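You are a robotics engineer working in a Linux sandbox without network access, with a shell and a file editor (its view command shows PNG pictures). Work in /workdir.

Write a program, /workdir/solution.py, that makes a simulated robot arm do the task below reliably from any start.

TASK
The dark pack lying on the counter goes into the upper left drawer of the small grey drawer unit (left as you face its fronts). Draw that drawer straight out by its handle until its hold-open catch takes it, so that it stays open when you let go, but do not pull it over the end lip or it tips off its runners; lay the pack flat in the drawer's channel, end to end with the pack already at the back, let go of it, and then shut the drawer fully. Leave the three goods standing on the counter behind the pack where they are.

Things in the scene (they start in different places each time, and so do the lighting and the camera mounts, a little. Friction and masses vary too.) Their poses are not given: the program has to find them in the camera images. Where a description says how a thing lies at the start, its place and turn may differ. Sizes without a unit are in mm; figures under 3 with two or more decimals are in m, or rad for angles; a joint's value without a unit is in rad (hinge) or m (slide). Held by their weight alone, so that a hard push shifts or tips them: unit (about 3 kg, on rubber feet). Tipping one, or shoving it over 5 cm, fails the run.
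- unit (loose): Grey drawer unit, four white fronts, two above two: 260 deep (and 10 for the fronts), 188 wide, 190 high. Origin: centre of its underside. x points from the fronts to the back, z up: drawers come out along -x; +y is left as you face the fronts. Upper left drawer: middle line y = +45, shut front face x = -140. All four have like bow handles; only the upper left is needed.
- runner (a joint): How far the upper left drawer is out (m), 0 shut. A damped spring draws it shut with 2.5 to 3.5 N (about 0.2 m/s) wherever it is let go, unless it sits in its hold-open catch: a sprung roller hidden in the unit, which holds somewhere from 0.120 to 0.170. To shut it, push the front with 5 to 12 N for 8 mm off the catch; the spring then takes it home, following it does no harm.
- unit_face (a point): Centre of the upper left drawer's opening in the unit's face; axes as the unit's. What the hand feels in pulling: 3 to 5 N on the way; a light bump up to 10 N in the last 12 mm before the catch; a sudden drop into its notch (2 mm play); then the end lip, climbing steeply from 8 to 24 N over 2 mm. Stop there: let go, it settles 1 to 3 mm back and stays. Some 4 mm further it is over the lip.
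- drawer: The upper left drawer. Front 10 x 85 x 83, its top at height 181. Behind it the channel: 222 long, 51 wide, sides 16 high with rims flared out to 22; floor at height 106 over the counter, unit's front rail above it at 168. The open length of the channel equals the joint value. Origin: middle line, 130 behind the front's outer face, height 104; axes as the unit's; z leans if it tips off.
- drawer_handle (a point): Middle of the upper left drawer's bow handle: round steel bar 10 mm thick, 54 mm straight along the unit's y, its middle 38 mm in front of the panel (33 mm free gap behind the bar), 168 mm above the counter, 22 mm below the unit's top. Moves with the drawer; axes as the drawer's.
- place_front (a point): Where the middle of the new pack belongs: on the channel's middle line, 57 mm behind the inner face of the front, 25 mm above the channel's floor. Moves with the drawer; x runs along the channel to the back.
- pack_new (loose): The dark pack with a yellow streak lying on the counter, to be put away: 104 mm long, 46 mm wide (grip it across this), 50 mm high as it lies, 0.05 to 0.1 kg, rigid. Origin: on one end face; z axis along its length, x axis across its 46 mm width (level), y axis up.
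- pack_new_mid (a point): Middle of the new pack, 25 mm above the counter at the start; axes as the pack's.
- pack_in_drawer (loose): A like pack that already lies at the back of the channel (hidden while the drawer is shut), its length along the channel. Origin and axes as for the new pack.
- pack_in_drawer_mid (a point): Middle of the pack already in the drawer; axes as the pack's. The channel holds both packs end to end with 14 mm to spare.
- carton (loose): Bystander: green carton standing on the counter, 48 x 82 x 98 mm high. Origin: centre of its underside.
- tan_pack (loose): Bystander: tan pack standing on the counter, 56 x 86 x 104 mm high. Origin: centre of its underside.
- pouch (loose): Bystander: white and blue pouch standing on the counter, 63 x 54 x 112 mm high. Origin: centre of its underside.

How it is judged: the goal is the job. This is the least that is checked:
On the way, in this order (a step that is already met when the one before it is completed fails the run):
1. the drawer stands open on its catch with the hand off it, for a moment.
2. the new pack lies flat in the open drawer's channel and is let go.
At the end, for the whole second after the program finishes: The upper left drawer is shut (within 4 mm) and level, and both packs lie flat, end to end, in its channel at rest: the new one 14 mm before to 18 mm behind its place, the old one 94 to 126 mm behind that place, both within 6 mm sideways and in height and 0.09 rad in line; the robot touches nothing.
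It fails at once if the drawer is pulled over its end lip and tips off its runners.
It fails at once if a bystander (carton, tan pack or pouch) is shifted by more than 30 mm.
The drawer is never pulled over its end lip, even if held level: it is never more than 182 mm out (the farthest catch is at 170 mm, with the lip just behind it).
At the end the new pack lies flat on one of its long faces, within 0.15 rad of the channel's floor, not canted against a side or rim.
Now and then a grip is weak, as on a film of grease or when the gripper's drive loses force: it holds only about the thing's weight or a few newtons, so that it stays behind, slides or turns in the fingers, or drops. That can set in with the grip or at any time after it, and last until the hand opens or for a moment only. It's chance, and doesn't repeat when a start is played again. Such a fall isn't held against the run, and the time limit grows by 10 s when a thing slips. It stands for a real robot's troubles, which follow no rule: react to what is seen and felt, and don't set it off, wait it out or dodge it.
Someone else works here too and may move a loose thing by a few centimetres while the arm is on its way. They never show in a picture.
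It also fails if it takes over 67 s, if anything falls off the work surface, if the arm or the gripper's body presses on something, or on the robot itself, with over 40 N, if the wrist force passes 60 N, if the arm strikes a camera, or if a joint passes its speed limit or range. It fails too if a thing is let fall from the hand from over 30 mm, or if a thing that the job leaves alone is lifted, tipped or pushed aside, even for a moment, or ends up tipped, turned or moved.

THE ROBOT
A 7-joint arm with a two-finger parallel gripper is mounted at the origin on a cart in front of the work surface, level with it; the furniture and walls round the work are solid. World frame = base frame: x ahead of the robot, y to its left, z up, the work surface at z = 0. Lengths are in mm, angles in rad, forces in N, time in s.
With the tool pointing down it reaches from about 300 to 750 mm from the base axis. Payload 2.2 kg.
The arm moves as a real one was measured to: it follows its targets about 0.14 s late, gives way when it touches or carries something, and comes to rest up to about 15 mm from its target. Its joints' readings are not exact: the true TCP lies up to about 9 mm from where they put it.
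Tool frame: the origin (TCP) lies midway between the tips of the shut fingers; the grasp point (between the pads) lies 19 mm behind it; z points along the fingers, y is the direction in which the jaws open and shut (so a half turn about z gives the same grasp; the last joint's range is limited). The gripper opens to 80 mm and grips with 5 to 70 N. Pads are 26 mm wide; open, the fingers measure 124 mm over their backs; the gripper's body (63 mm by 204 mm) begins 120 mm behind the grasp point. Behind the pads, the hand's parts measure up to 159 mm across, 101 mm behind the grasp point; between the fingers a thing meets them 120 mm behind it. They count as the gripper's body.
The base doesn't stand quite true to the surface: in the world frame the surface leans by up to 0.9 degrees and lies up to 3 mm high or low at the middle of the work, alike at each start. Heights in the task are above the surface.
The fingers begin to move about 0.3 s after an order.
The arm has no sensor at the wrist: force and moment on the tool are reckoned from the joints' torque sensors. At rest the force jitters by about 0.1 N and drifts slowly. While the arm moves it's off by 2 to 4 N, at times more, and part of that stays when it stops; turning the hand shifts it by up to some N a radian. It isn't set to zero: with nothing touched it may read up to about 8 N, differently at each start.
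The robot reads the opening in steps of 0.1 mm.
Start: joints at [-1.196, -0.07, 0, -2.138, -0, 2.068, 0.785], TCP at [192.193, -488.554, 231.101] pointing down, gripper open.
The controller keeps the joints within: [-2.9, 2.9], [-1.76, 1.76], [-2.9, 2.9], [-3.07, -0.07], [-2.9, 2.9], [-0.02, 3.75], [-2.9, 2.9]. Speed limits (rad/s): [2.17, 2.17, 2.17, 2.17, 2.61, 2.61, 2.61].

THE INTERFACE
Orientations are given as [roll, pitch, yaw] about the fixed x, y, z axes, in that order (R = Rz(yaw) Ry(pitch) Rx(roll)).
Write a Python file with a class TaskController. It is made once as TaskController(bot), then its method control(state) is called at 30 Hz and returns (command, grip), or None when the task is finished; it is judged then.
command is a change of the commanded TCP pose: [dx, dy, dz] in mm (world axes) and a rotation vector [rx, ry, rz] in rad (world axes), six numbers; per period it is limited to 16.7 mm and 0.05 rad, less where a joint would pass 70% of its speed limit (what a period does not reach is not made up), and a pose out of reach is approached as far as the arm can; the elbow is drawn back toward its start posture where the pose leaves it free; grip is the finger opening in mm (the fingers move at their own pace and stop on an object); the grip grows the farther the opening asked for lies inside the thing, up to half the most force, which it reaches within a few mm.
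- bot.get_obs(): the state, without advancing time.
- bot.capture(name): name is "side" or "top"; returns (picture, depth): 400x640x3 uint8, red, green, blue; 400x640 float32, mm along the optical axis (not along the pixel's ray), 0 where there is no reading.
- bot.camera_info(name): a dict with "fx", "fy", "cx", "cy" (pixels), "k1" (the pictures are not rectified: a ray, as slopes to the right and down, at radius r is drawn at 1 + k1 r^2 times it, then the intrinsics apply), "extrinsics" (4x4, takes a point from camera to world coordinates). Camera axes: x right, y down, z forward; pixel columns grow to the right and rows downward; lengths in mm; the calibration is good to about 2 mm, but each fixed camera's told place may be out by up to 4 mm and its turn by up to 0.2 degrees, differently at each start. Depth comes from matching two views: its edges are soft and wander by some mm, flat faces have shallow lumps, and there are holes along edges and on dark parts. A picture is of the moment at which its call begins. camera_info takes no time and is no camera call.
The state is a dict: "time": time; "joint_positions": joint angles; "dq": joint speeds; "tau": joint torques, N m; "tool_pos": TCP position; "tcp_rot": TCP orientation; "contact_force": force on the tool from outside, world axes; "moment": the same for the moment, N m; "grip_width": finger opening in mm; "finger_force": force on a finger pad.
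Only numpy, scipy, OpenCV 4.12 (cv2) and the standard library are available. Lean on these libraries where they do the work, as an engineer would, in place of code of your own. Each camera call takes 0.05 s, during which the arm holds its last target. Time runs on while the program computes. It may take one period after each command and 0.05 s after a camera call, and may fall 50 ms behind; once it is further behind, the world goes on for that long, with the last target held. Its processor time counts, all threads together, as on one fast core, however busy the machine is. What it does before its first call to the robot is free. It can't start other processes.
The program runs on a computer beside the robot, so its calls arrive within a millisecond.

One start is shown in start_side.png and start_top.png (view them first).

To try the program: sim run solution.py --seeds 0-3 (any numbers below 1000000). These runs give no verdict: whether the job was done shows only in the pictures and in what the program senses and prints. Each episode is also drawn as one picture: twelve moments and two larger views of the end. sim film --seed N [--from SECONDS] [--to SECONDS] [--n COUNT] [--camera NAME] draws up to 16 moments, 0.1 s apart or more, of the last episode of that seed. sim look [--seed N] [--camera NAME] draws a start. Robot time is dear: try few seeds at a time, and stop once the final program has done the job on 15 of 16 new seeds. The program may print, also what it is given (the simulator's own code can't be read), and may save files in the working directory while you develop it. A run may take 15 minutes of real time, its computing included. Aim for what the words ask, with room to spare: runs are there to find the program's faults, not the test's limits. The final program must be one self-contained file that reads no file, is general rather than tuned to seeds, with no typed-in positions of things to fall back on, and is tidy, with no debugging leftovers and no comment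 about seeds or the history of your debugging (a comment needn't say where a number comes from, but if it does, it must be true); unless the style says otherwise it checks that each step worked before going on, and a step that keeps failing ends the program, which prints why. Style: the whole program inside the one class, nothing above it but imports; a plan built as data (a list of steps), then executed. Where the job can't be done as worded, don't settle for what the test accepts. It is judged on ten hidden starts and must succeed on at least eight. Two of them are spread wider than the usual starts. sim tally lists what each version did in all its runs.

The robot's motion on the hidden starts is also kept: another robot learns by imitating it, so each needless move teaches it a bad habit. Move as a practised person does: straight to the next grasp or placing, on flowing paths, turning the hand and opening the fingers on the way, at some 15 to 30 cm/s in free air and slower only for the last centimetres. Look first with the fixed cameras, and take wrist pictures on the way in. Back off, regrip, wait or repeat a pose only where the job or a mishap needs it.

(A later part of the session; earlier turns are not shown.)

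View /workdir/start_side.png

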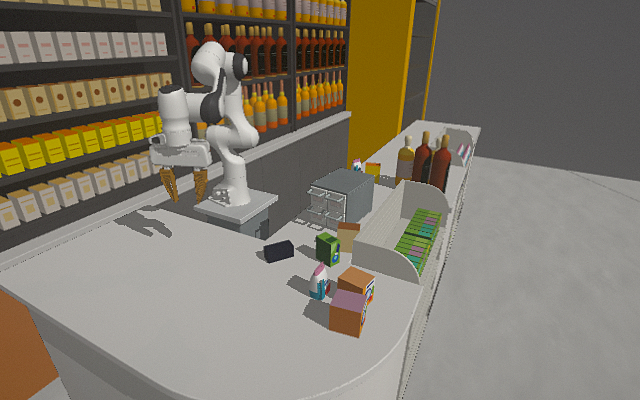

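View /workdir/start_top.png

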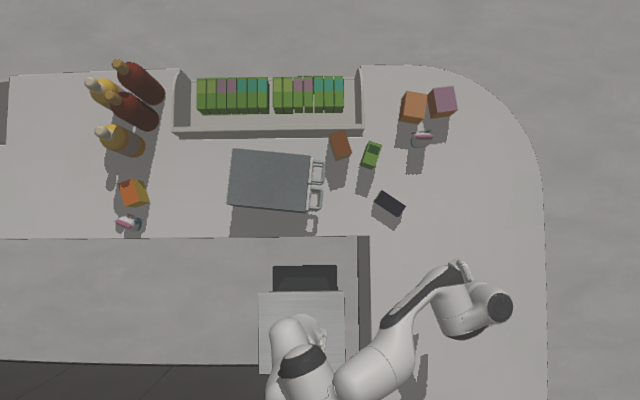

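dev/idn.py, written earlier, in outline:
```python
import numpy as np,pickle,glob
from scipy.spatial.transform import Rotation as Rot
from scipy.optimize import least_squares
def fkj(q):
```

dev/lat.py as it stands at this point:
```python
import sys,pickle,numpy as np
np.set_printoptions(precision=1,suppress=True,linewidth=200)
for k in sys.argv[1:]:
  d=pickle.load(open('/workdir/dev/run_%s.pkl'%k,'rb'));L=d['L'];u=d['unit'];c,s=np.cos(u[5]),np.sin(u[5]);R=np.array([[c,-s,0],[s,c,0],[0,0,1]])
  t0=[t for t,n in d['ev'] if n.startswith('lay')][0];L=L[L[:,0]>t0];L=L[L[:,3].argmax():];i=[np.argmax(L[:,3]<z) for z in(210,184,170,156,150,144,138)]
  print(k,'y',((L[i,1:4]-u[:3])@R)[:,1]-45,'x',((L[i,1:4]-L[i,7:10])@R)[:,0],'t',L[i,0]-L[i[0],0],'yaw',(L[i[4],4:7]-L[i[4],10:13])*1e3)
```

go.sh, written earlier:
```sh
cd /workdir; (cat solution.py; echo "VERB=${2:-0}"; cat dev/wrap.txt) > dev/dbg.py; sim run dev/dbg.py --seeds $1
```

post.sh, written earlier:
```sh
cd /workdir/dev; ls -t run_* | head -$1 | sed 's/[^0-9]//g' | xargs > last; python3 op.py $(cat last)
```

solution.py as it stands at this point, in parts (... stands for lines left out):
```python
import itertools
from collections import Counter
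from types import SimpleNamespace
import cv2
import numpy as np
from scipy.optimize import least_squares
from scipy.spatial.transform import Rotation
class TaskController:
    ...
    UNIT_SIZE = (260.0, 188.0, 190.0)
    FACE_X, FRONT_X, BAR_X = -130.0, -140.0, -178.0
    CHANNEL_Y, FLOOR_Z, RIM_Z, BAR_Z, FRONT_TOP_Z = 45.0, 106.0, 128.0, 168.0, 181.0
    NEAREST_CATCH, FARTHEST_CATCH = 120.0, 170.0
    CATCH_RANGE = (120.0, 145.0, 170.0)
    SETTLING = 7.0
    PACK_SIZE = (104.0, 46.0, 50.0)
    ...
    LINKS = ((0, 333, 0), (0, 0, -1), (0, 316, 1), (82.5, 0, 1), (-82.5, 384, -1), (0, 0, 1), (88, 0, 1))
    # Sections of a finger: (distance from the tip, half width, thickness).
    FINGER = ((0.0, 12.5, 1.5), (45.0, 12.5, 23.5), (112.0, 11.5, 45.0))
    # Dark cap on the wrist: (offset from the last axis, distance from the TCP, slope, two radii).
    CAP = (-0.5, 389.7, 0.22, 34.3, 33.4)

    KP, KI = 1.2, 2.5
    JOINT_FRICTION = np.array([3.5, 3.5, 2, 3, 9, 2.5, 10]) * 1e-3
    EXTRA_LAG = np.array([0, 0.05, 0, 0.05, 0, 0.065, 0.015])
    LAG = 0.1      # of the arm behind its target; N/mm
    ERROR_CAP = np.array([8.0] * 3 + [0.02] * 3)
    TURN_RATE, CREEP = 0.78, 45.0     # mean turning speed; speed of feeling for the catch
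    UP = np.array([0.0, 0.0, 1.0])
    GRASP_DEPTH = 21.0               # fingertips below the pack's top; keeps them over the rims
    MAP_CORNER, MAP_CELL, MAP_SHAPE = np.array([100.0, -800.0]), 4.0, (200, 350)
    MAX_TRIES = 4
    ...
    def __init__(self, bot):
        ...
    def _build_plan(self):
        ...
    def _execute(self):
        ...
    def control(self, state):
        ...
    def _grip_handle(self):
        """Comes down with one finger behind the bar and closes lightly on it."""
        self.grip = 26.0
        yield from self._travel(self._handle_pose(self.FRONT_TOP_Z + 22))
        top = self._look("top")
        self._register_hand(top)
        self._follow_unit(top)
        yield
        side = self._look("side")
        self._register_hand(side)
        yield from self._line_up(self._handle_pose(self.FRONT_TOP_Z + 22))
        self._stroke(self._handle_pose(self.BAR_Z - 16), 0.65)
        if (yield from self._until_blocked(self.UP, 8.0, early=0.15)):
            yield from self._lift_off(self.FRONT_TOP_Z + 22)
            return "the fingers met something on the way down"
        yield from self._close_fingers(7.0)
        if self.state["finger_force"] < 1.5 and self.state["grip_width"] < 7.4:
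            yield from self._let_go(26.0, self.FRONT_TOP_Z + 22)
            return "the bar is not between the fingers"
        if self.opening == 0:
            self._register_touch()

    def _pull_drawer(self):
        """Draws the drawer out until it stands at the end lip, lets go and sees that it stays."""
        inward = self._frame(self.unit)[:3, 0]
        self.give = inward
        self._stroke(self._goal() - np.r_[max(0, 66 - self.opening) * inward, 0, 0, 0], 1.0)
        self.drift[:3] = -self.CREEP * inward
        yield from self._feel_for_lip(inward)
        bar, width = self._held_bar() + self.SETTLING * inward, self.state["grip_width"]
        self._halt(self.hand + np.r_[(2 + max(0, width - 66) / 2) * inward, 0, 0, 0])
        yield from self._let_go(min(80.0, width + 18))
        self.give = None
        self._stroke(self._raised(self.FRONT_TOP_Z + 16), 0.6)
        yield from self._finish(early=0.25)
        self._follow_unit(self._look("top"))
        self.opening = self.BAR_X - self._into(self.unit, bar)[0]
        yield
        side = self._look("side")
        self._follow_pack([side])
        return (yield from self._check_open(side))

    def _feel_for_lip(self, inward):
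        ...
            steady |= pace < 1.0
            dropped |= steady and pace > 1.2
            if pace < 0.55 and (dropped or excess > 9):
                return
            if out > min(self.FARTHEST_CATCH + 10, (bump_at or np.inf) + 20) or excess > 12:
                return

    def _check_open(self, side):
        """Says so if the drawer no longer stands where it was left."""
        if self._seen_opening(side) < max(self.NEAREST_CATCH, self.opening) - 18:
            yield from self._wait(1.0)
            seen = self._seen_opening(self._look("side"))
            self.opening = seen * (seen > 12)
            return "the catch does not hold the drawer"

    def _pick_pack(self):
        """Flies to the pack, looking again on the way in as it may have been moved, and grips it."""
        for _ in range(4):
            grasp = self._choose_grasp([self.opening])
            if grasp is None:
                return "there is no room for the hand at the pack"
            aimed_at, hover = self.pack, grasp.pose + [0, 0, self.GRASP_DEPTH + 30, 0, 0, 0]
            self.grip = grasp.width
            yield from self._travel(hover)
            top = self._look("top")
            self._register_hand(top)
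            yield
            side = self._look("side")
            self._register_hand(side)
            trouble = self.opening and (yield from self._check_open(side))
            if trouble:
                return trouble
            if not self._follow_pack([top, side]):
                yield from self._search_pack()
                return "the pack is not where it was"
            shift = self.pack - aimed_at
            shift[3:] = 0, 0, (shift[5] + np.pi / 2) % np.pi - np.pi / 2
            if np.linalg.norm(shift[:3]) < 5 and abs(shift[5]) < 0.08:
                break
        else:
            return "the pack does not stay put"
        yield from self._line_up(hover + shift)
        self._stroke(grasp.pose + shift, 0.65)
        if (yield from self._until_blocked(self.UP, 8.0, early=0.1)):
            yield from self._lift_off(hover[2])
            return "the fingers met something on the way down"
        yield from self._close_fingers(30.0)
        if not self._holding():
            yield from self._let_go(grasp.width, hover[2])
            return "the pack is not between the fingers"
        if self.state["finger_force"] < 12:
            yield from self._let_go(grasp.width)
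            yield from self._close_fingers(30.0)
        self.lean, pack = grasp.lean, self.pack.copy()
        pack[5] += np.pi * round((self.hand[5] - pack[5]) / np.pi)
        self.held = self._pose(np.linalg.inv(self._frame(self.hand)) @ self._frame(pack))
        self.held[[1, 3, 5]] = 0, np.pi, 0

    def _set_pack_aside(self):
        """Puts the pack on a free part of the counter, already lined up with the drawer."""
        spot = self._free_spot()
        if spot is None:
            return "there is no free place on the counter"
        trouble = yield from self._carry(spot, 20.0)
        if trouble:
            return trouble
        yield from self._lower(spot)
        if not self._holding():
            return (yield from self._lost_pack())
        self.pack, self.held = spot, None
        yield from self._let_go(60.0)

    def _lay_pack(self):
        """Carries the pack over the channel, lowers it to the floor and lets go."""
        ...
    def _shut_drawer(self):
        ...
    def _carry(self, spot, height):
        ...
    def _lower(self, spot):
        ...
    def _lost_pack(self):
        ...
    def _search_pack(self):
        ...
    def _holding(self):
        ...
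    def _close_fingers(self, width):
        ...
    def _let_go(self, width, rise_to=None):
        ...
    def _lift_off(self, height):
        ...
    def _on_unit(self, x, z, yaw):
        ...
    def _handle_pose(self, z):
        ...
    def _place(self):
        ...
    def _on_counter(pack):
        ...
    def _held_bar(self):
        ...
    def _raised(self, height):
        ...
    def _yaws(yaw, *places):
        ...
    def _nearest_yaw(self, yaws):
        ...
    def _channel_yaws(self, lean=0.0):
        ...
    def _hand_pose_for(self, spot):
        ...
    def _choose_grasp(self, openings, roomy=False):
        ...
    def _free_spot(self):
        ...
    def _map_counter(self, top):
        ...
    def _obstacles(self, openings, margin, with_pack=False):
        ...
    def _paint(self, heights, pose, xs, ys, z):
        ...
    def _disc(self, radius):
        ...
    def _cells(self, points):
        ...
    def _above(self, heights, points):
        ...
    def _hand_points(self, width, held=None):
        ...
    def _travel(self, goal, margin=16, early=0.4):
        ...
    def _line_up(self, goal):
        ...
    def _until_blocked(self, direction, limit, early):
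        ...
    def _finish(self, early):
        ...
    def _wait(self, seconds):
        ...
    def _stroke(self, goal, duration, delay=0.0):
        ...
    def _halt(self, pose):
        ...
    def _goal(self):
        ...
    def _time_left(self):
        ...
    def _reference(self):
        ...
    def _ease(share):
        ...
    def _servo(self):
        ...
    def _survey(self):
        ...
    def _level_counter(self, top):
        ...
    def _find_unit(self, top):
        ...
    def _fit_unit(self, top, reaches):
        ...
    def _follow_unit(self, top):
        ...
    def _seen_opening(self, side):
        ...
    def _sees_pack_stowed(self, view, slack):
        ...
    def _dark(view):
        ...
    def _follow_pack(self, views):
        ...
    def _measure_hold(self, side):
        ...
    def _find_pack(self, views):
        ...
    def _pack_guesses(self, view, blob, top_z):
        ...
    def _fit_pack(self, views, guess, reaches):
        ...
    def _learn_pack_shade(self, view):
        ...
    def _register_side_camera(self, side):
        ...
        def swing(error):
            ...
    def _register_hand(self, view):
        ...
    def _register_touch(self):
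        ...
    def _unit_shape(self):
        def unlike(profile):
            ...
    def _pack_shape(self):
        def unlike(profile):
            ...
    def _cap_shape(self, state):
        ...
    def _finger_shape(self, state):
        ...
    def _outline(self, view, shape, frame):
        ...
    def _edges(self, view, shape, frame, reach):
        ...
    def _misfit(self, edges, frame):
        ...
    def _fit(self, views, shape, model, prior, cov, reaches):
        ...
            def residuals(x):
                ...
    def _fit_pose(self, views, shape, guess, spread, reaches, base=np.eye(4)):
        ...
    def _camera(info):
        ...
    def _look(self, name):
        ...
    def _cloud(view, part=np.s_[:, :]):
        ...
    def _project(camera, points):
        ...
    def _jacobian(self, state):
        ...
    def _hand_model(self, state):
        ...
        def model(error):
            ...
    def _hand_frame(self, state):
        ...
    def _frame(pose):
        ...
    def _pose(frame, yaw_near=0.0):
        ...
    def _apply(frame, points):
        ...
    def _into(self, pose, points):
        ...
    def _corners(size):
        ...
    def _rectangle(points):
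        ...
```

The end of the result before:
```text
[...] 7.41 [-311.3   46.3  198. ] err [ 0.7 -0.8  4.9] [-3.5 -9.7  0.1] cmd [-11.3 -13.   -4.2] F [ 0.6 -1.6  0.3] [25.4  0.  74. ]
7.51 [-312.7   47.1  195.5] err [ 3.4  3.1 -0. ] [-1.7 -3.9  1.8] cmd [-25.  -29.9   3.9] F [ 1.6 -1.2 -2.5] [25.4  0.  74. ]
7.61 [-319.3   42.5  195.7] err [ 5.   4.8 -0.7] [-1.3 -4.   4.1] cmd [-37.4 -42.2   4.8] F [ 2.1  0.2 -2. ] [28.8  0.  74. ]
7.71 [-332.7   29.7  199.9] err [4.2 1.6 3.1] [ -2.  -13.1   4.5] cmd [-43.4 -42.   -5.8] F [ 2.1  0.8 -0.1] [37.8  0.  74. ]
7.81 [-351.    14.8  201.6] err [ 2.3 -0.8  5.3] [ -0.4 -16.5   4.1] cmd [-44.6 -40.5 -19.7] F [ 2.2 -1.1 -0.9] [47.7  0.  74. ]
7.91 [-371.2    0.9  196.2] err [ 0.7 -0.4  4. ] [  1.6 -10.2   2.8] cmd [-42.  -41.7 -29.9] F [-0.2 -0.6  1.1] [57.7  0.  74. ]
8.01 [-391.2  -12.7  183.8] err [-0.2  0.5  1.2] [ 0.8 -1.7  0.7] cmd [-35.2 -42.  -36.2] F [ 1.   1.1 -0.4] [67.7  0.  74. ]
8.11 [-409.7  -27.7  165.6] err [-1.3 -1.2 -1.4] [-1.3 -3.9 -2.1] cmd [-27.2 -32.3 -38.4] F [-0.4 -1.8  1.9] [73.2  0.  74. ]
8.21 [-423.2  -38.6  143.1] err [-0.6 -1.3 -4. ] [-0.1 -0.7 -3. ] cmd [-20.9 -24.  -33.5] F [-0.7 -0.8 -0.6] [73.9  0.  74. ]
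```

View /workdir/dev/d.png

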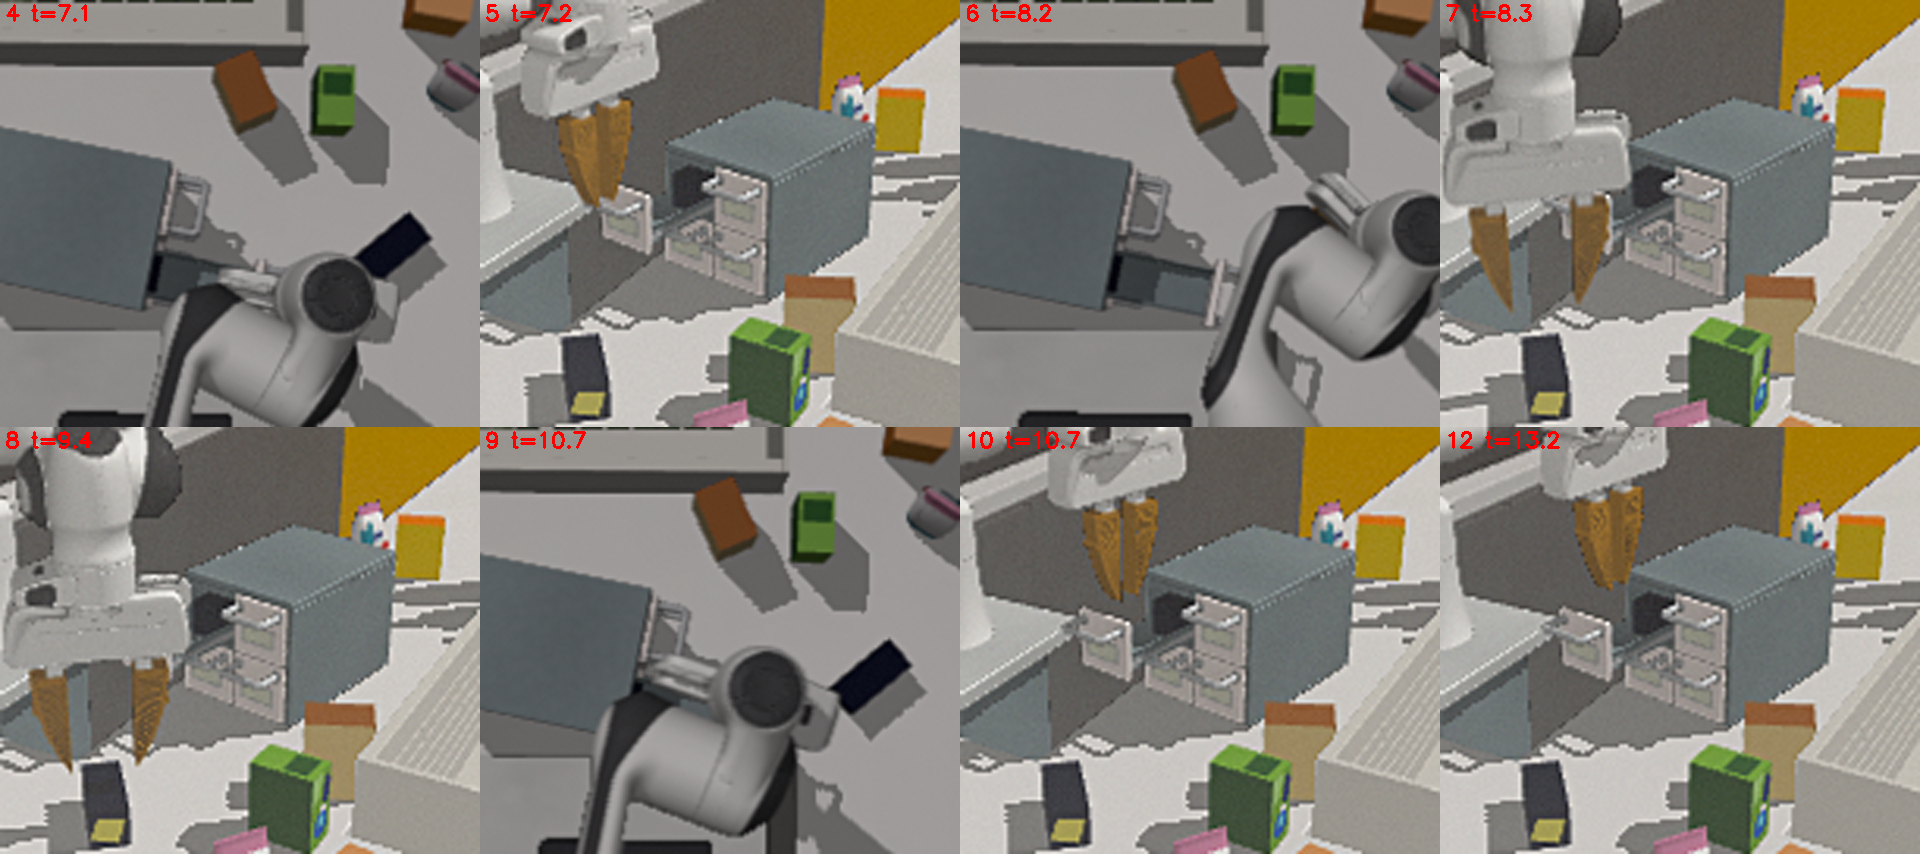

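```bash
cd /workdir/dev; python3 - <<'E'
from idn import fkj,np,pickle
np.set_printoptions(precision=2,suppress=True,linewidth=200)
for k in(396799,414680,412605):
  d=pickle.load(open('run_%d.pkl'%k,'rb'));L=d['L'];t0=[t for t,n in d['ev'] if n.startswith('lay')][0];L=L[L[:,0]>t0];i=L[:,3].argmax();i+=np.argmax(L[i:,3]<170)
  J=fkj(L[i,-7:])[2];print(k,'dq per 100mm down',np.linalg.pinv(J)@[0,0,-100,0,0,0],'x/mrad',J[0]/1e3,'z',J[2]/1e3)
  for j in range(i-30,i+22,4): print('%.2f'%L[j,0],L[j,1:4]-L[j,7:10],'cmd-hand',L[j,13:16]-L[j,1:4],'trim',L[j,25:28],'dq',(L[j+1,-7:]-L[j,-7:])*1e3)
E
```

```text
396799 dq per 100mm down [-0.    0.15  0.01 -0.13 -0.02  0.28  0.02] x/mrad [ 0.05 -0.16  0.04  0.49  0.03  0.31  0.  ] z [-0.   -0.45 -0.02  0.44 -0.    0.09  0.  ]
12.78 [-0.63  1.26 -0.94] cmd-hand [-3.13 18.92  6.2 ] trim [-6.26 -7.96  3.69] dq [ 8.63 -1.83  3.36 -2.    1.65 -0.02 -0.  ]
12.92 [-0.64  0.61 -1.4 ] cmd-hand [-3.34 12.61  7.44] trim [-6.03 -8.25  4.11] dq [ 6.84 -0.45  1.76 -0.29  1.12 -0.33 -0.01]
13.15 [-0.36 -0.77 -0.85] cmd-hand [-4.48  3.75 -0.52] trim [-5.88 -8.12  4.58] dq [ 2.26 -0.02  0.29 -0.49  0.09  0.    0.01]
13.28 [-2.79 -1.43 -0.77] cmd-hand [ 0.67  0.87 -0.86] trim [-5.35 -7.62  4.78] dq [ 2.61 -0.    0.51 -2.46  0.01  0.95  0.66]
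13.42 [-3.44  0.84 -0.99] cmd-hand [ 3.51 -9.15 -7.29] trim [-4.14 -7.61  5.16] dq [ 1.63 -0.    0.01 -2.98 -0.    5.44  1.41]
13.55 [-2.47  0.82  1.88] cmd-hand [  2.58 -12.69 -24.23] trim [-3.25 -7.98  4.93] dq [-0.01  1.64 -0.98 -5.83 -0.    8.66 -0.01]
13.68 [-2.94 -1.16  2.14] cmd-hand [  4.38  -9.15 -30.21] trim [-2.33 -7.84  4.1 ] dq [ 0.68  7.18 -1.37 -7.03 -1.39 13.26 -0.01]
13.82 [-2.98 -1.53 -1.81] cmd-hand [  4.92  -7.47 -17.87] trim [-1.33 -7.29  4.17] dq [ 2.06  9.3  -1.23 -4.6  -1.7  11.77  1.15]
13.95 [-2.25  0.14 -3.64] cmd-hand [  3.58 -10.3   -5.24] trim [-0.47 -7.14  5.29] dq [ 2.26  5.45 -1.85 -2.27 -1.46  7.27  1.23]
14.08 [-1.49  0.05 -1.01] cmd-hand [ 2.4  -9.68 -5.76] trim [ 0.1  -7.22  6.03] dq [ 1.78  1.42 -2.14 -2.15 -0.98  4.43  0.39]
14.22 [-1.55 -0.69  2.03] cmd-hand [  3.02  -7.69 -11.95] trim [ 0.6  -7.06  5.67] dq [ 1.83  1.83 -1.56 -2.87 -0.96  5.33  0.9 ]
14.35 [-2.16 -0.14  1.58] cmd-hand [ 4.76 -8.64 -9.38] trim [ 1.24 -6.92  5.  ] dq [ 1.99  4.03 -1.42 -1.67 -0.97  4.83  1.02]
14.48 [-1.99  0.37 -0.39] cmd-hand [ 4.75 -9.8  -1.18] trim [ 1.96 -7.01  4.9 ] dq [ 1.66  3.26 -1.85 -0.01 -0.77  2.71  0.39]
414680 dq per 100mm down [ 0.    0.14  0.   -0.12 -0.03  0.25  0.02] x/mrad [ 0.05 -0.16  0.05  0.48  0.02  0.31  0.  ] z [-0.   -0.52  0.    0.44 -0.    0.09 -0.  ]
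12.12 [-0.01  1.84 -0.3 ] cmd-hand [-10.77  30.94   3.83] trim [-5.44 -3.83  2.31] dq [ 8.47 -7.62  5.5  -8.38  0.82  0.64  6.52]
12.31 [-1.09  1.96 -0.73] cmd-hand [-5.45 14.63  3.88] trim [-5.19 -4.63  2.42] dq [ 11.19  -7.07   4.61 -10.06   1.02   3.25   7.13]
12.49 [-1.3  -1.3  -1.16] cmd-hand [-2.57 14.3   2.08] trim [-4.59 -4.69  2.92] dq [ 2.91 -0.08  1.01 -1.46  1.13  1.84  1.38]
12.62 [-0.17 -0.39 -0.94] cmd-hand [-4.5   5.03 -2.14] trim [-4.45 -4.26  3.22] dq [ 3.94  0.01  0.4  -1.98 -0.01  1.42  2.74]
12.76 [-0.85  2.9  -1.36] cmd-hand [ -2.28 -10.61 -10.85] trim [-4.27 -4.91  3.64] dq [ 0.31 -0.   -0.06 -4.62 -0.    5.63  0.  ]
12.89 [-1.79  0.23  0.25] cmd-hand [  0.54  -8.77 -23.91] trim [-3.82 -5.45  3.82] dq [ 0.01  1.23 -2.31 -7.12 -0.    9.47 -0.  ]
13.03 [-2.87 -2.43  1.02] cmd-hand [  3.45  -3.69 -28.35] trim [-2.96 -4.85  3.47] dq [ 0.54  6.22 -0.84 -6.2  -0.02 11.64  0.  ]
13.16 [-2.32 -0.74 -2.01] cmd-hand [  2.52  -7.06 -16.46] trim [-2.09 -4.35  3.7 ] dq [ 1.9   7.95 -1.16 -3.68 -1.56 10.05  0.  ]
13.29 [-1.51  0.19 -3.9 ] cmd-hand [ 0.81 -8.66 -3.55] trim [-1.49 -4.36  4.88] dq [ 1.5   4.22 -2.02 -1.92 -0.76  5.72  0.  ]
13.43 [-1.14 -1.06 -1.2 ] cmd-hand [ 0.43 -4.97 -5.66] trim [-1.08 -4.18  5.72] dq [ 1.33  0.63 -1.62 -2.01 -0.47  3.74  0.01]
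13.56 [-1.18 -0.79  2.28] cmd-hand [  0.85  -4.72 -12.75] trim [-0.71 -3.81  5.32] dq [ 1.88  1.5  -1.1  -2.77 -0.45  4.62  0.53]
13.69 [-1.34  0.56  1.58] cmd-hand [ 1.42 -7.49 -9.11] trim [-0.25 -3.86  4.61] dq [ 1.71  3.73 -1.46 -1.13 -0.62  4.18  0.72]
13.82 [-1.19  0.37 -0.76] cmd-hand [ 1.22 -7.17  0.06] trim [ 0.16 -4.05  4.59] dq [ 1.16  1.97 -1.57  0.01 -0.09  1.36 -0.  ]
412605 dq per 100mm down [-0.    0.15  0.01 -0.12 -0.02  0.27  0.01] x/mrad [-0.01 -0.17 -0.01  0.49  0.    0.31  0.  ] z [ 0.   -0.47 -0.01  0.44  0.    0.09 -0.  ]
12.72 [ 0.61 -0.06 -1.49] cmd-hand [ 9.71 35.87  5.56] trim [ 2.68 -5.71  1.79] dq [ 8.73 -0.46  8.71  0.    2.83  0.01 11.65]
12.86 [-1.76  0.05 -1.62] cmd-hand [14.63 29.08  5.39] trim [ 2.92 -5.7   2.29] dq [ 7.96  0.    7.22  0.17  1.87 -0.   10.28]
13.09 [-4.8   0.43  0.39] cmd-hand [20.58 11.97 -3.96] trim [ 4.61 -5.86  2.55] dq [2.87 1.01 1.62 1.66 1.79 0.51 2.34]
13.22 [-3.78 -1.29  1.19] cmd-hand [15.16  9.39 -7.95] trim [ 5.98 -5.55  2.08] dq [3.13 4.33 0.07 0.52 1.82 1.54 1.41]
13.36 [-3.87 -0.38 -3.23] cmd-hand [16.44  0.77 -6.17] trim [ 7.32 -5.26  2.62] dq [2.11 4.1  0.   0.01 0.02 4.   1.58]
13.49 [ 0.32  0.77 -1.38] cmd-hand [  8.82 -10.49 -22.45] trim [ 7.83 -5.42  3.53] dq [ 0.03  3.95 -0.25 -1.76 -0.    7.87 -0.01]
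13.62 [ 2.92 -0.47  1.24] cmd-hand [  2.34 -10.36 -34.99] trim [ 7.02 -5.5   3.27] dq [-0.    5.71 -2.4  -8.69 -0.   13.74 -0.01]
13.76 [ 0.04 -2.63 -3.08] cmd-hand [  7.16  -1.91 -22.02] trim [ 6.57 -4.83  3.66] dq [ 1.02  7.88 -0.65 -7.72 -1.08 13.35 -0.  ]
13.89 [-1.63 -0.26 -5.13] cmd-hand [ 9.74 -5.77 -6.1 ] trim [ 7.01 -4.34  5.29] dq [ 2.29  5.62 -0.4  -2.31 -0.52  7.35 -0.  ]
14.03 [-0.52  1.68 -1.35] cmd-hand [  7.22 -10.27  -7.3 ] trim [ 7.35 -4.78  6.3 ] dq [ 1.25  1.75 -1.79 -1.3  -0.75  4.08 -0.01]
14.16 [ 0.03 -0.5   2.11] cmd-hand [  5.78  -5.5  -12.82] trim [ 7.35 -4.93  5.93] dq [ 0.82  1.66 -1.61 -3.08 -0.66  5.11  0.  ]
14.29 [-1.52 -0.96  0.93] cmd-hand [ 8.95 -4.06 -7.14] trim [ 7.65 -4.56  5.37] dq [ 1.72  3.09 -0.8  -1.62 -0.57  3.73  0.94]
14.43 [0.57 0.08 0.12] cmd-hand [ 4.13 -6.3   0.92] trim [ 7.91 -4.51  5.34] dq [ 1.63 -0.05 -1.44  0.25 -0.03  0.1   0.11]
```

```bash
cd /workdir; python3 - <<'E'
s=open('solution.py').read()
def rep(a,b):
    global s
    assert s.count(a)==1,a
    s=s.replace(a,b)
def between(a,b,new):
    global s
    i=s.index(a);j=s.index(b,i);s=s[:i]+new+s[j:]
rep("[3.5, 3.5, 2, 3, 9, 2.5, 10]","[3.5, 7.5, 2, 3.5, 9, 3, 10]")
rep("[0, 0.05, 0, 0.05, 0, 0.065, 0.015]","[0, 0.06, 0, 0.05, 0, 0.07, 0.015]")
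between("    def _check_open(","    def _pick_pack(",'''    def _check_open(self, side):
        """The drawer has run in if the camera sees past where its front should be; a hidden front is trusted."""
        panel = np.array([(self.FRONT_X - self.opening, self.CHANNEL_Y + y, z)
                          for y in range(-28, 29, 8) for z in range(115, 150, 8)])
        panel = self._apply(self._frame(self.unit), panel)
        u, v = self._project(side.camera, panel).round().astype(int).T
        behind = side.depth[v, u] - (panel - side.camera.frame[:3, 3]) @ side.camera.frame[:3, 2]
        if np.mean(behind > 22) > 0.6:
            self.opening = 0.0
            return "the catch does not hold the drawer"

''')
rep("return (yield from self._check_open(side))","return self._check_open(side)")
rep("(yield from self._check_open(side))","self._check_open(side)")
rep('''        self._register_hand(side)
        yield from self._line_up(self._handle_pose(''','''        self._register_hand(side)
        seen = self._seen_opening(side)
        if abs(seen - self.opening) > 16:
            self.opening = seen * (seen > 16)
            return "the drawer is not where it was taken to be"
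        yield from self._line_up(self._handle_pose(''')
rep('''        yield from self._let_go(60.0)
''','''        yield from self._let_go(60.0)
        self._stroke(self._raised(self.PACK_SIZE[2] + 30), 0.6)
        yield from self._finish(early=0.25)
''')
open('solution.py','w').write(s)
s=open('dev/wrap.txt').read()
rep("        s.L.append(","""        if INJ and r is not None:
            lay=[t for t,n in s.ev if n.startswith('lay')]
            if lay:
                if not hasattr(s,'t_inj'): s.t_inj=lay[0]+INJ[s.key%len(INJ)][0];s.P('INJECT',INJ[s.key%len(INJ)])
                if 0<=st['time']-s.t_inj<INJ[s.key%len(INJ)][1]: r=(r[0],47.)
        s.L.append(""")
open('dev/wrap.txt','w').write(s)
E
sed -i 's/echo "VERB=${2:-0}"/echo "VERB=${2:-0};INJ=${3:-0}"/' dev/go.sh
bash dev/go.sh 11; bash dev/go.sh 5 0 "[(0.5,0.4)]";bash dev/go.sh 6 0 "[(1.4,0.4)]"; bash dev/go.sh 7 0 "[(2.4,0.4)]"; bash dev/post.sh 4; cd dev; python3 lat.py 392818
```

```text
seed 11: ran (18.93 s, 0.13 s of it while the program computed)
  peaks (forces smoothed over 0.04 s; joint_speed as a share of its limit): {'wrist_N': 10.22, 'joint_speed': 0.51}
  printed:
    0.05 seen 3.0 had 0.0
    0.05 plan 5 392818 [490.44  91.17   1.38] [ 458.6  -351.92   25.      0.      0.      2.26]
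    2.75 seen -0.2 had 0.0
    4.13 touch 2.9 [-1.02  2.25 -0.58] [ 3.41  3.99  1.42 -2.35 -0.93 -1.43 -1.7  -5.15 -0.23 -1.31]
    7.18 pack True 0.85 [ 0.2  -0.18  0.    0.    0.    0.01]
    8.32 pack True 0.78 [ 0.01  0.12  0.    0.    0.   -0.  ]
    11.82 hold 0.6 [-0.1   3.71  0.  ] [0.5  1.03 0.  ]
    13.33 short [-1.42  0.11  1.67] off [-0.15  1.42  1.67]
    14.23 stow 172 [18.53 27.7  28.96 30.72]
    17.58 seen -0.6 had 127.9
    Done: the pack is in the drawer and the drawer is shut.
seed 11 drawn, picture: /workdir/pics/film_43_11.png
1 run
seed 5: ran (23.69 s, 0.23 s of it while the program computed)
  peaks (forces smoothed over 0.04 s; joint_speed as a share of its limit): {'wrist_N': 10.12, 'joint_speed': 0.45}
  printed:
    0.05 seen 5.4 had 0.0
    0.05 plan 5 391129 [503.91 162.28   1.37] [ 369.53 -369.2    25.      0.      0.      0.37]
    3.09 seen 0.0 had 0.0
    4.47 touch 2.3 [-0.51  1.76 -0.38] [ 2.64  2.06  0.62 -3.13  1.09 -1.26 -1.57  0.25  2.2  -1.05]
    7.33 pack True 0.89 [ 0.37 -0.25  0.    0.    0.    0.  ]
    8.66 pack True 0.89 [-0.53 -0.19  0.    0.    0.   -0.  ]
    10.18 INJECT (0.5, 0.4)
    11.81 stow 15 [-5.87  3.72  7.49 10.54]
    Trying again to lay the pack in: the pack slipped from the fingers.
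    11.81 plan 3 391129 [503.91 162.28   1.37] [ 400.67 -332.95   25.      0.      0.      3.09]
    12.81 pack True 0.86 [ 0.03 -0.21  0.    0.    0.    0.  ]
    16.54 hold 0.63 [-0.53  3.31  0.  ] [-0.8   1.09  0.02]
    18.06 short [-0.74 -0.41  1.36] off [-0.55  0.64  1.36]
    18.96 stow 134 [21.25 27.76 33.43 57.77]
    22.34 seen 1.6 had 123.4
    Done: the pack is in the drawer and the drawer is shut.
seed 5 drawn, picture: /workdir/pics/film_44_5.png
1 run
seed 6: ran (18.55 s, 0.13 s of it while the program computed)
  peaks (forces smoothed over 0.04 s; joint_speed as a share of its limit): {'wrist_N': 10.17, 'joint_speed': 0.36}
  printed:
    0.05 seen -1.7 had 0.0
    0.05 plan 5 399788 [547.2  143.35   1.51] [ 502.61 -381.1    25.      0.      0.      0.16]
    3.12 seen 0.2 had 0.0
    4.50 touch 0.3 [-0.13  0.26 -0.09] [ 3.42 -3.14  2.61 -3.48  5.98 -5.27 -0.15  2.33 -0.8   4.27]
    8.42 pack True 0.85 [ 0.29 -0.    0.    0.    0.    0.  ]
    9.42 pack True 0.85 [ 0.01 -0.03  0.    0.    0.   -0.  ]
    11.00 INJECT (1.4, 0.4)
    12.85 hold 0.6 [-1.22  3.89  0.  ] [-0.42 22.81 -0.08]
    13.30 short [-2.64  1.88 85.98] off [ 1.2   2.67 85.96]
    13.60 stow 121 [16.61 24.48 25.76 28.66]
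    Trying again to lay the pack in: the pack slipped from the fingers.
    13.60 plan 1 399788 [547.2  143.35   1.51] [488.5  -94.4  131.     0.     0.     1.51]
    17.20 seen 1.7 had 167.7
    Done: the pack is in the drawer and the drawer is shut.
seed 6 drawn, picture: /workdir/pics/film_45_6.png
1 run
seed 7: ran (19.69 s, 0.14 s of it while the program computed)
  peaks (forces smoothed over 0.04 s; joint_speed as a share of its limit): {'wrist_N': 9.57, 'joint_speed': 0.69}
  printed:
    0.05 seen -1.1 had 0.0
    0.05 plan 5 417050 [596.16 198.7    1.46] [ 496.84 -363.97   25.      0.      0.      1.13]
    3.49 seen 0.6 had 0.0
    4.91 touch -0.2 [ 0.05 -0.18  0.05] [ 3.72 -1.84  3.47 -4.02  8.57 -1.83 -0.48  2.75  0.65  0.03]
    7.92 pack True 0.87 [-0.42  0.1   0.    0.    0.    0.  ]
    9.32 pack True 0.87 [-0.16  0.14  0.    0.    0.   -0.01]
    10.84 INJECT (2.4, 0.4)
    13.09 hold 0.47 [-0.04  4.32 -0.  ] [-0.31  2.95  0.01]
    14.04 short [-1.58  0.61 29.47] off [ 0.44  1.65 29.47]
    14.88 stow 119 [20.29 26.59 28.43 31.23]
    Trying again to lay the pack in: the pack slipped from the fingers.
    14.88 plan 1 417050 [596.16 198.7    1.46] [528.8   -1.24 131.     0.     0.     1.46]
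    18.34 seen -0.7 had 133.1
    Done: the pack is in the drawer and the drawer is shut.
seed 7 drawn, picture: /workdir/pics/film_46_7.png
1 run
417050 felt 133.1 old pack further back by ['-0.2(q1.0)', '-0.3(q1.0)', '-0.1(q0.9)']
399788 felt 167.7 old pack further back by ['0.1(q0.8)', '-0.1(q0.9)', '0.5(q0.4)']
391129 felt 123.4 old pack further back by ['-0.9(q1.0)', '-0.8(q1.0)', '-0.7(q1.0)']
392818 felt 127.9 old pack further back by ['2.2(q1.0)', '2.2(q1.0)', '1.6(q0.3)']
392818 y [1.8 2.3 2.2 1.8 1.1 1.6 1.8] x [-1.7 -0.8 -0.1 -0.4 -0.8  0.1  0.3] t [0.  0.2 0.3 0.4 0.6 0.7 0.8] yaw [-1.9  2.8 -2.1]
```

```bash
cd /workdir/dev; python3 - <<'E'
from idn import fkj,np,pickle
np.set_printoptions(precision=1,suppress=True,linewidth=200)
for k in(392818,391129):
  d=pickle.load(open('run_%d.pkl'%k,'rb'));L=d['L'];t0=[t for t,n in d['ev'] if n.startswith('lay')][-1];L=L[L[:,0]>t0];i=L[:,3].argmax();i+=np.argmax(L[i:,3]<170)
  for j in range(i-30,i+22,3): print('%.2f'%L[j,0],L[j,1:4]-L[j,7:10],(L[j,4:7]-L[j,10:13])*1e3,'cmd-hand',L[j,13:16]-L[j,1:4],(L[j,16:19]-L[j,4:7])*1e3,'trim',L[j,25:28],'dq',(L[j+1,-7:]-L[j,-7:])*1e3)
E
```

```text
11.60 [-1.2  1.  -0. ] [-6.4 -1.5  2.3] cmd-hand [-5.5 33.5  2.9] [  15.7   -1.  -156.8] trim [ 1.9 -2.6 -0.5] dq [  4.3 -12.9   8.8 -12.7   5.1  -0.   36. ]
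11.70 [-2.1  0.8 -0.8] [-6.6 -1.5  1.4] cmd-hand [-1.4 27.2  4. ] [  15.6    1.  -130.7] trim [ 2.4 -2.8 -0.3] dq [  4.3 -10.    7.3  -9.8   4.6  -0.   30.2]
11.90 [-3.3 -0.9 -1.1] [-7.5 -3.5  5.2] cmd-hand [ 8.4 14.9  1.9] [ 25.1   5.7 -84.8] trim [ 3.2 -2.7  0.1] dq [ 1.9 -3.9  2.2 -3.5  2.   0.2 12.1]
12.00 [-2.  -2.1 -0.4] [-2.8 -1.4 -1.4] cmd-hand [ 7.7 15.1 -1.4] [ 15.1   2.4 -56.8] trim [ 3.9 -2.3  0.3] dq [ 2.2 -1.2  2.2 -3.2  2.   4.  12. ]
12.10 [-0.3 -1.8 -1. ] [-1.1 -0.9 -2.5] cmd-hand [ 4.9 10.5 -2.2] [  5.1   4.5 -36.8] trim [ 4.1 -1.8  0.4] dq [ 3.6  0.   0.9 -2.6  0.   1.   7.4]
12.20 [-1.3  0.5 -2.5] [-6.1 -1.1 -0.2] cmd-hand [ 7.1  0.8 -7.4] [ 10.4   3.7 -30.6] trim [ 4.3 -1.7  0.9] dq [ 2.1 -0.   0.  -3.5 -0.   2.8  3.1]
12.30 [-2.   0.7 -2.8] [-4.6 -1.6  0.3] cmd-hand [  9.1  -4.2 -14.3] [ 10.   -0.4 -25.1] trim [ 4.8 -1.9  1.6] dq [ 0.   0.  -0.8 -5.6 -0.   8.1  0. ]
12.40 [-2.2 -1.3 -1.2] [ 2.9 -1.6 -3. ] cmd-hand [ 10.   -2.  -24.5] [ -5.8  -3.4 -13.8] trim [ 5.3 -1.8  2.1] dq [ 0.1  1.9 -1.5 -6.9  0.  10.4 -0. ]
12.50 [-2.7 -2.3 -0.2] [ 5.8  0.1 -6.3] cmd-hand [ 11.4   0.  -29.4] [-13.8  -8.   -3.5] trim [ 5.9 -1.2  2.2] dq [ 1.2  6.1 -0.8 -7.1  0.  12.7  0. ]
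12.60 [-2.5 -0.9 -1.5] [ 3.5  2.7 -4.3] cmd-hand [ 11.1  -2.5 -24. ] [-11.1 -14.4  -6.7] trim [ 6.5 -0.8  2.4] dq [ 2.   9.1 -0.6 -5.8 -1.2 13.1  0. ]
12.70 [-2.2  0.3 -3.8] [-1.7  3.4  0.7] cmd-hand [ 10.4  -4.6 -13.2] [ -1.2 -16.6 -18.8] trim [ 7.1 -0.8  3.1] dq [ 1.7  8.4 -1.4 -3.7 -1.8 10.4  1. ]
12.80 [-2.   0.2 -4.3] [-5.6  3.9 -0.2] cmd-hand [10.  -3.9 -5. ] [  7.3 -18.8 -18.3] trim [ 7.6 -0.9  4.2] dq [ 1.5  5.1 -2.1 -2.1 -1.4  6.7  1.1]
12.90 [-1.6 -0.5 -2.6] [-5.5  3.9 -2. ] cmd-hand [ 9.7 -1.7 -5.4] [  8.4 -19.7 -14.9] trim [ 8.1 -0.9  5.1] dq [ 1.7  1.9 -1.9 -1.9 -1.1  4.6  0.8]
13.00 [-1.2 -0.6  0.1] [-1.9  2.8 -2.1] cmd-hand [  9.1  -1.2 -10.5] [  1.3 -18.  -14.4] trim [ 8.4 -0.7  5.2] dq [ 2.1  1.2 -1.3 -2.8 -1.   5.2  1.3]
13.10 [-1.3  0.1  1.3] [ 0.9  1.4 -1.7] cmd-hand [  9.5  -2.6 -12.3] [ -5.1 -15.3 -14.9] trim [ 8.7 -0.7  5. ] dq [ 2.1  2.6 -1.3 -3.  -1.1  5.5  1.3]
13.20 [-1.7  0.7  0.6] [ 0.6  0.9 -0.9] cmd-hand [10.5 -3.8 -8.5] [ -5.3 -14.6 -16.3] trim [ 9.1 -0.8  4.7] dq [ 1.7  4.  -1.7 -1.5 -1.1  4.9  0.6]
13.30 [-1.6  0.4 -0.5] [-1.7  1.6 -0.7] cmd-hand [10.4 -3.3 -2.9] [ -0.8 -16.4 -16.2] trim [ 9.5 -0.9  4.8] dq [ 1.5  1.6 -2.1  0.3 -0.6  1.4  0.1]
13.40 [ 0.5 -0.2  0.3] [ 1.6  0.7 -0.5] cmd-hand [ 5.5 -1.8 -0.4] [ -8.7 -14.7 -16.6] trim [ 9.4 -0.9  4.7] dq [ 1.9 -0.  -2.2  0.   0.  -0.   0. ]
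16.32 [ 0.3  0.5 -1.3] [-2.4  1.2 -0.3] cmd-hand [-0.8 30.6  6.3] [ -1.2  -9.9 162.2] trim [-0.4 -3.1  1.8] dq [ 13.2  -2.9   2.7  -2.4   1.6  -0.4 -17.1]
16.43 [ 0.1  0.3 -1.2] [-2.4  1.2  0.8] cmd-hand [-0.6 24.7  6.2] [ -0.6 -10.4 130.5] trim [-0.4 -3.2  2.1] dq [ 11.3  -1.2   2.   -1.    1.1  -0.2 -13.4]
16.62 [-0.1  0.  -1.3] [-1.   1.6 -1. ] cmd-hand [-0.5  7.7 -0.2] [ 0.7  7.7 78.4] trim [-0.5 -3.2  2.5] dq [ 4.4  0.   0.2 -0.1 -0.   0.  -5.9]
16.73 [-0.8 -1.3 -1.1] [ 0.7 -1.3  2.8] cmd-hand [ 0.9  8.  -3.4] [-0.1 20.7 46.1] trim [-0.4 -3.1  2.8] dq [ 2.7 -0.   2.  -1.8 -0.   0.  -3.3]
16.82 [-3.3 -0.3 -2. ] [ 6.1 -4.6 -0.8] cmd-hand [ 6.8  2.5 -0.8] [-13.3  20.7  46.4] trim [ 0.2 -2.8  3.2] dq [ 3.   0.   2.8 -2.  -0.1  1.4 -0.7]
16.93 [-3.4  2.7 -2. ] [ 4.2 -4.   4.9] cmd-hand [ 8.3 -8.3 -5.5] [-12.5  17.1  20.8] trim [ 1.1 -3.3  3.8] dq [ 2.7  0.   0.3 -1.8 -1.5  4.  -0. ]
17.02 [-2.   2.6  0.2] [-3.1 -2.1  7.1] cmd-hand [  6.3 -11.6 -18.5] [ 1.5 12.4  7. ] trim [ 1.8 -4.   3.9] dq [-0.   1.1 -0.7 -3.6 -1.3  6.5  0. ]
17.12 [-1.3  0.3  1.6] [-7.1 -1.8  3.6] cmd-hand [  5.4  -8.4 -29. ] [10.7 11.6  7.2] trim [ 2.1 -4.3  3.6] dq [ 0.   4.5 -1.6 -6.4 -1.  11.   0. ]
17.23 [-1.2 -1.5 -0. ] [-6.  -2.4  0.6] cmd-hand [  5.3  -4.5 -28.4] [10.2 13.1  7.9] trim [ 2.4 -4.1  3.4] dq [-0.   7.9 -0.6 -7.4 -1.1 13.9 -0. ]
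17.32 [-1.6 -1.7 -3.1] [-1.  -2.1  1.4] cmd-hand [  5.9  -3.4 -18.9] [ 1.  13.   1.1] trim [ 2.8 -3.6  3.9] dq [ 0.3  8.6  0.  -6.1 -0.9 12.7 -0. ]
17.43 [-1.9 -0.9 -4.5] [ 4.  -2.3  3.9] cmd-hand [ 6.3 -4.5 -9.6] [-9.1 14.2 -8.4] trim [ 3.3 -3.3  5. ] dq [ 0.7  6.5 -0.4 -3.9 -0.8  9.5  0. ]
17.52 [-1.6 -0.5 -3.2] [ 5.1 -2.6  5.4] cmd-hand [ 5.6 -4.8 -5.7] [-11.6  15.7 -14.4] trim [ 3.7 -3.2  6. ] dq [ 0.8  3.4 -1.  -2.6 -1.1  6.4  1. ]
17.62 [-1.3 -0.8 -0.8] [ 3.4 -2.   3.5] cmd-hand [ 5.4 -3.6 -7.9] [ -8.8  14.9 -11.9] trim [ 4.  -3.   6.4] dq [ 1.   1.7 -1.1 -2.5 -1.   5.   1.3]
17.73 [-1.3 -0.9  1. ] [ 0.5 -1.7  2.3] cmd-hand [  5.6  -3.  -11.4] [ -2.9  14.4 -10.1] trim [ 4.4 -2.8  6.3] dq [ 1.3  2.1 -1.  -2.6 -0.9  6.3  1.1]
17.82 [-1.1 -0.6  1.5] [-1.9 -1.5  2.2] cmd-hand [  5.2  -3.4 -11.7] [  3.1  14.5 -10.3] trim [ 4.6 -2.6  5.9] dq [ 1.4  3.6 -1.  -2.3 -1.   6.   1.2]
17.93 [-0.9 -0.3  0.6] [-1.3 -1.3  2.2] cmd-hand [ 4.9 -3.8 -7.6] [  2.8  14.5 -10.7] trim [ 4.8 -2.5  5.6] dq [ 1.3  4.2 -1.2 -1.  -1.   4.4  0.9]
18.02 [-0.9 -0.3 -0.4] [ 1.6 -1.2  2.2] cmd-hand [ 4.6 -3.8 -2.3] [ -3.   14.8 -11.3] trim [ 5.1 -2.5  5.7] dq [ 1.1  2.5 -1.4 -0.  -0.8  1.9  0.5]
18.12 [ 0.3 -0.   0.2] [-0.8 -0.7 -0.4] cmd-hand [ 1.9 -4.3  0.9] [ 2.8 14.  -5.3] trim [ 5.  -2.4  5.6] dq [ 1.6 -0.  -1.8 -0.  -0.   0.  -0. ]
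```

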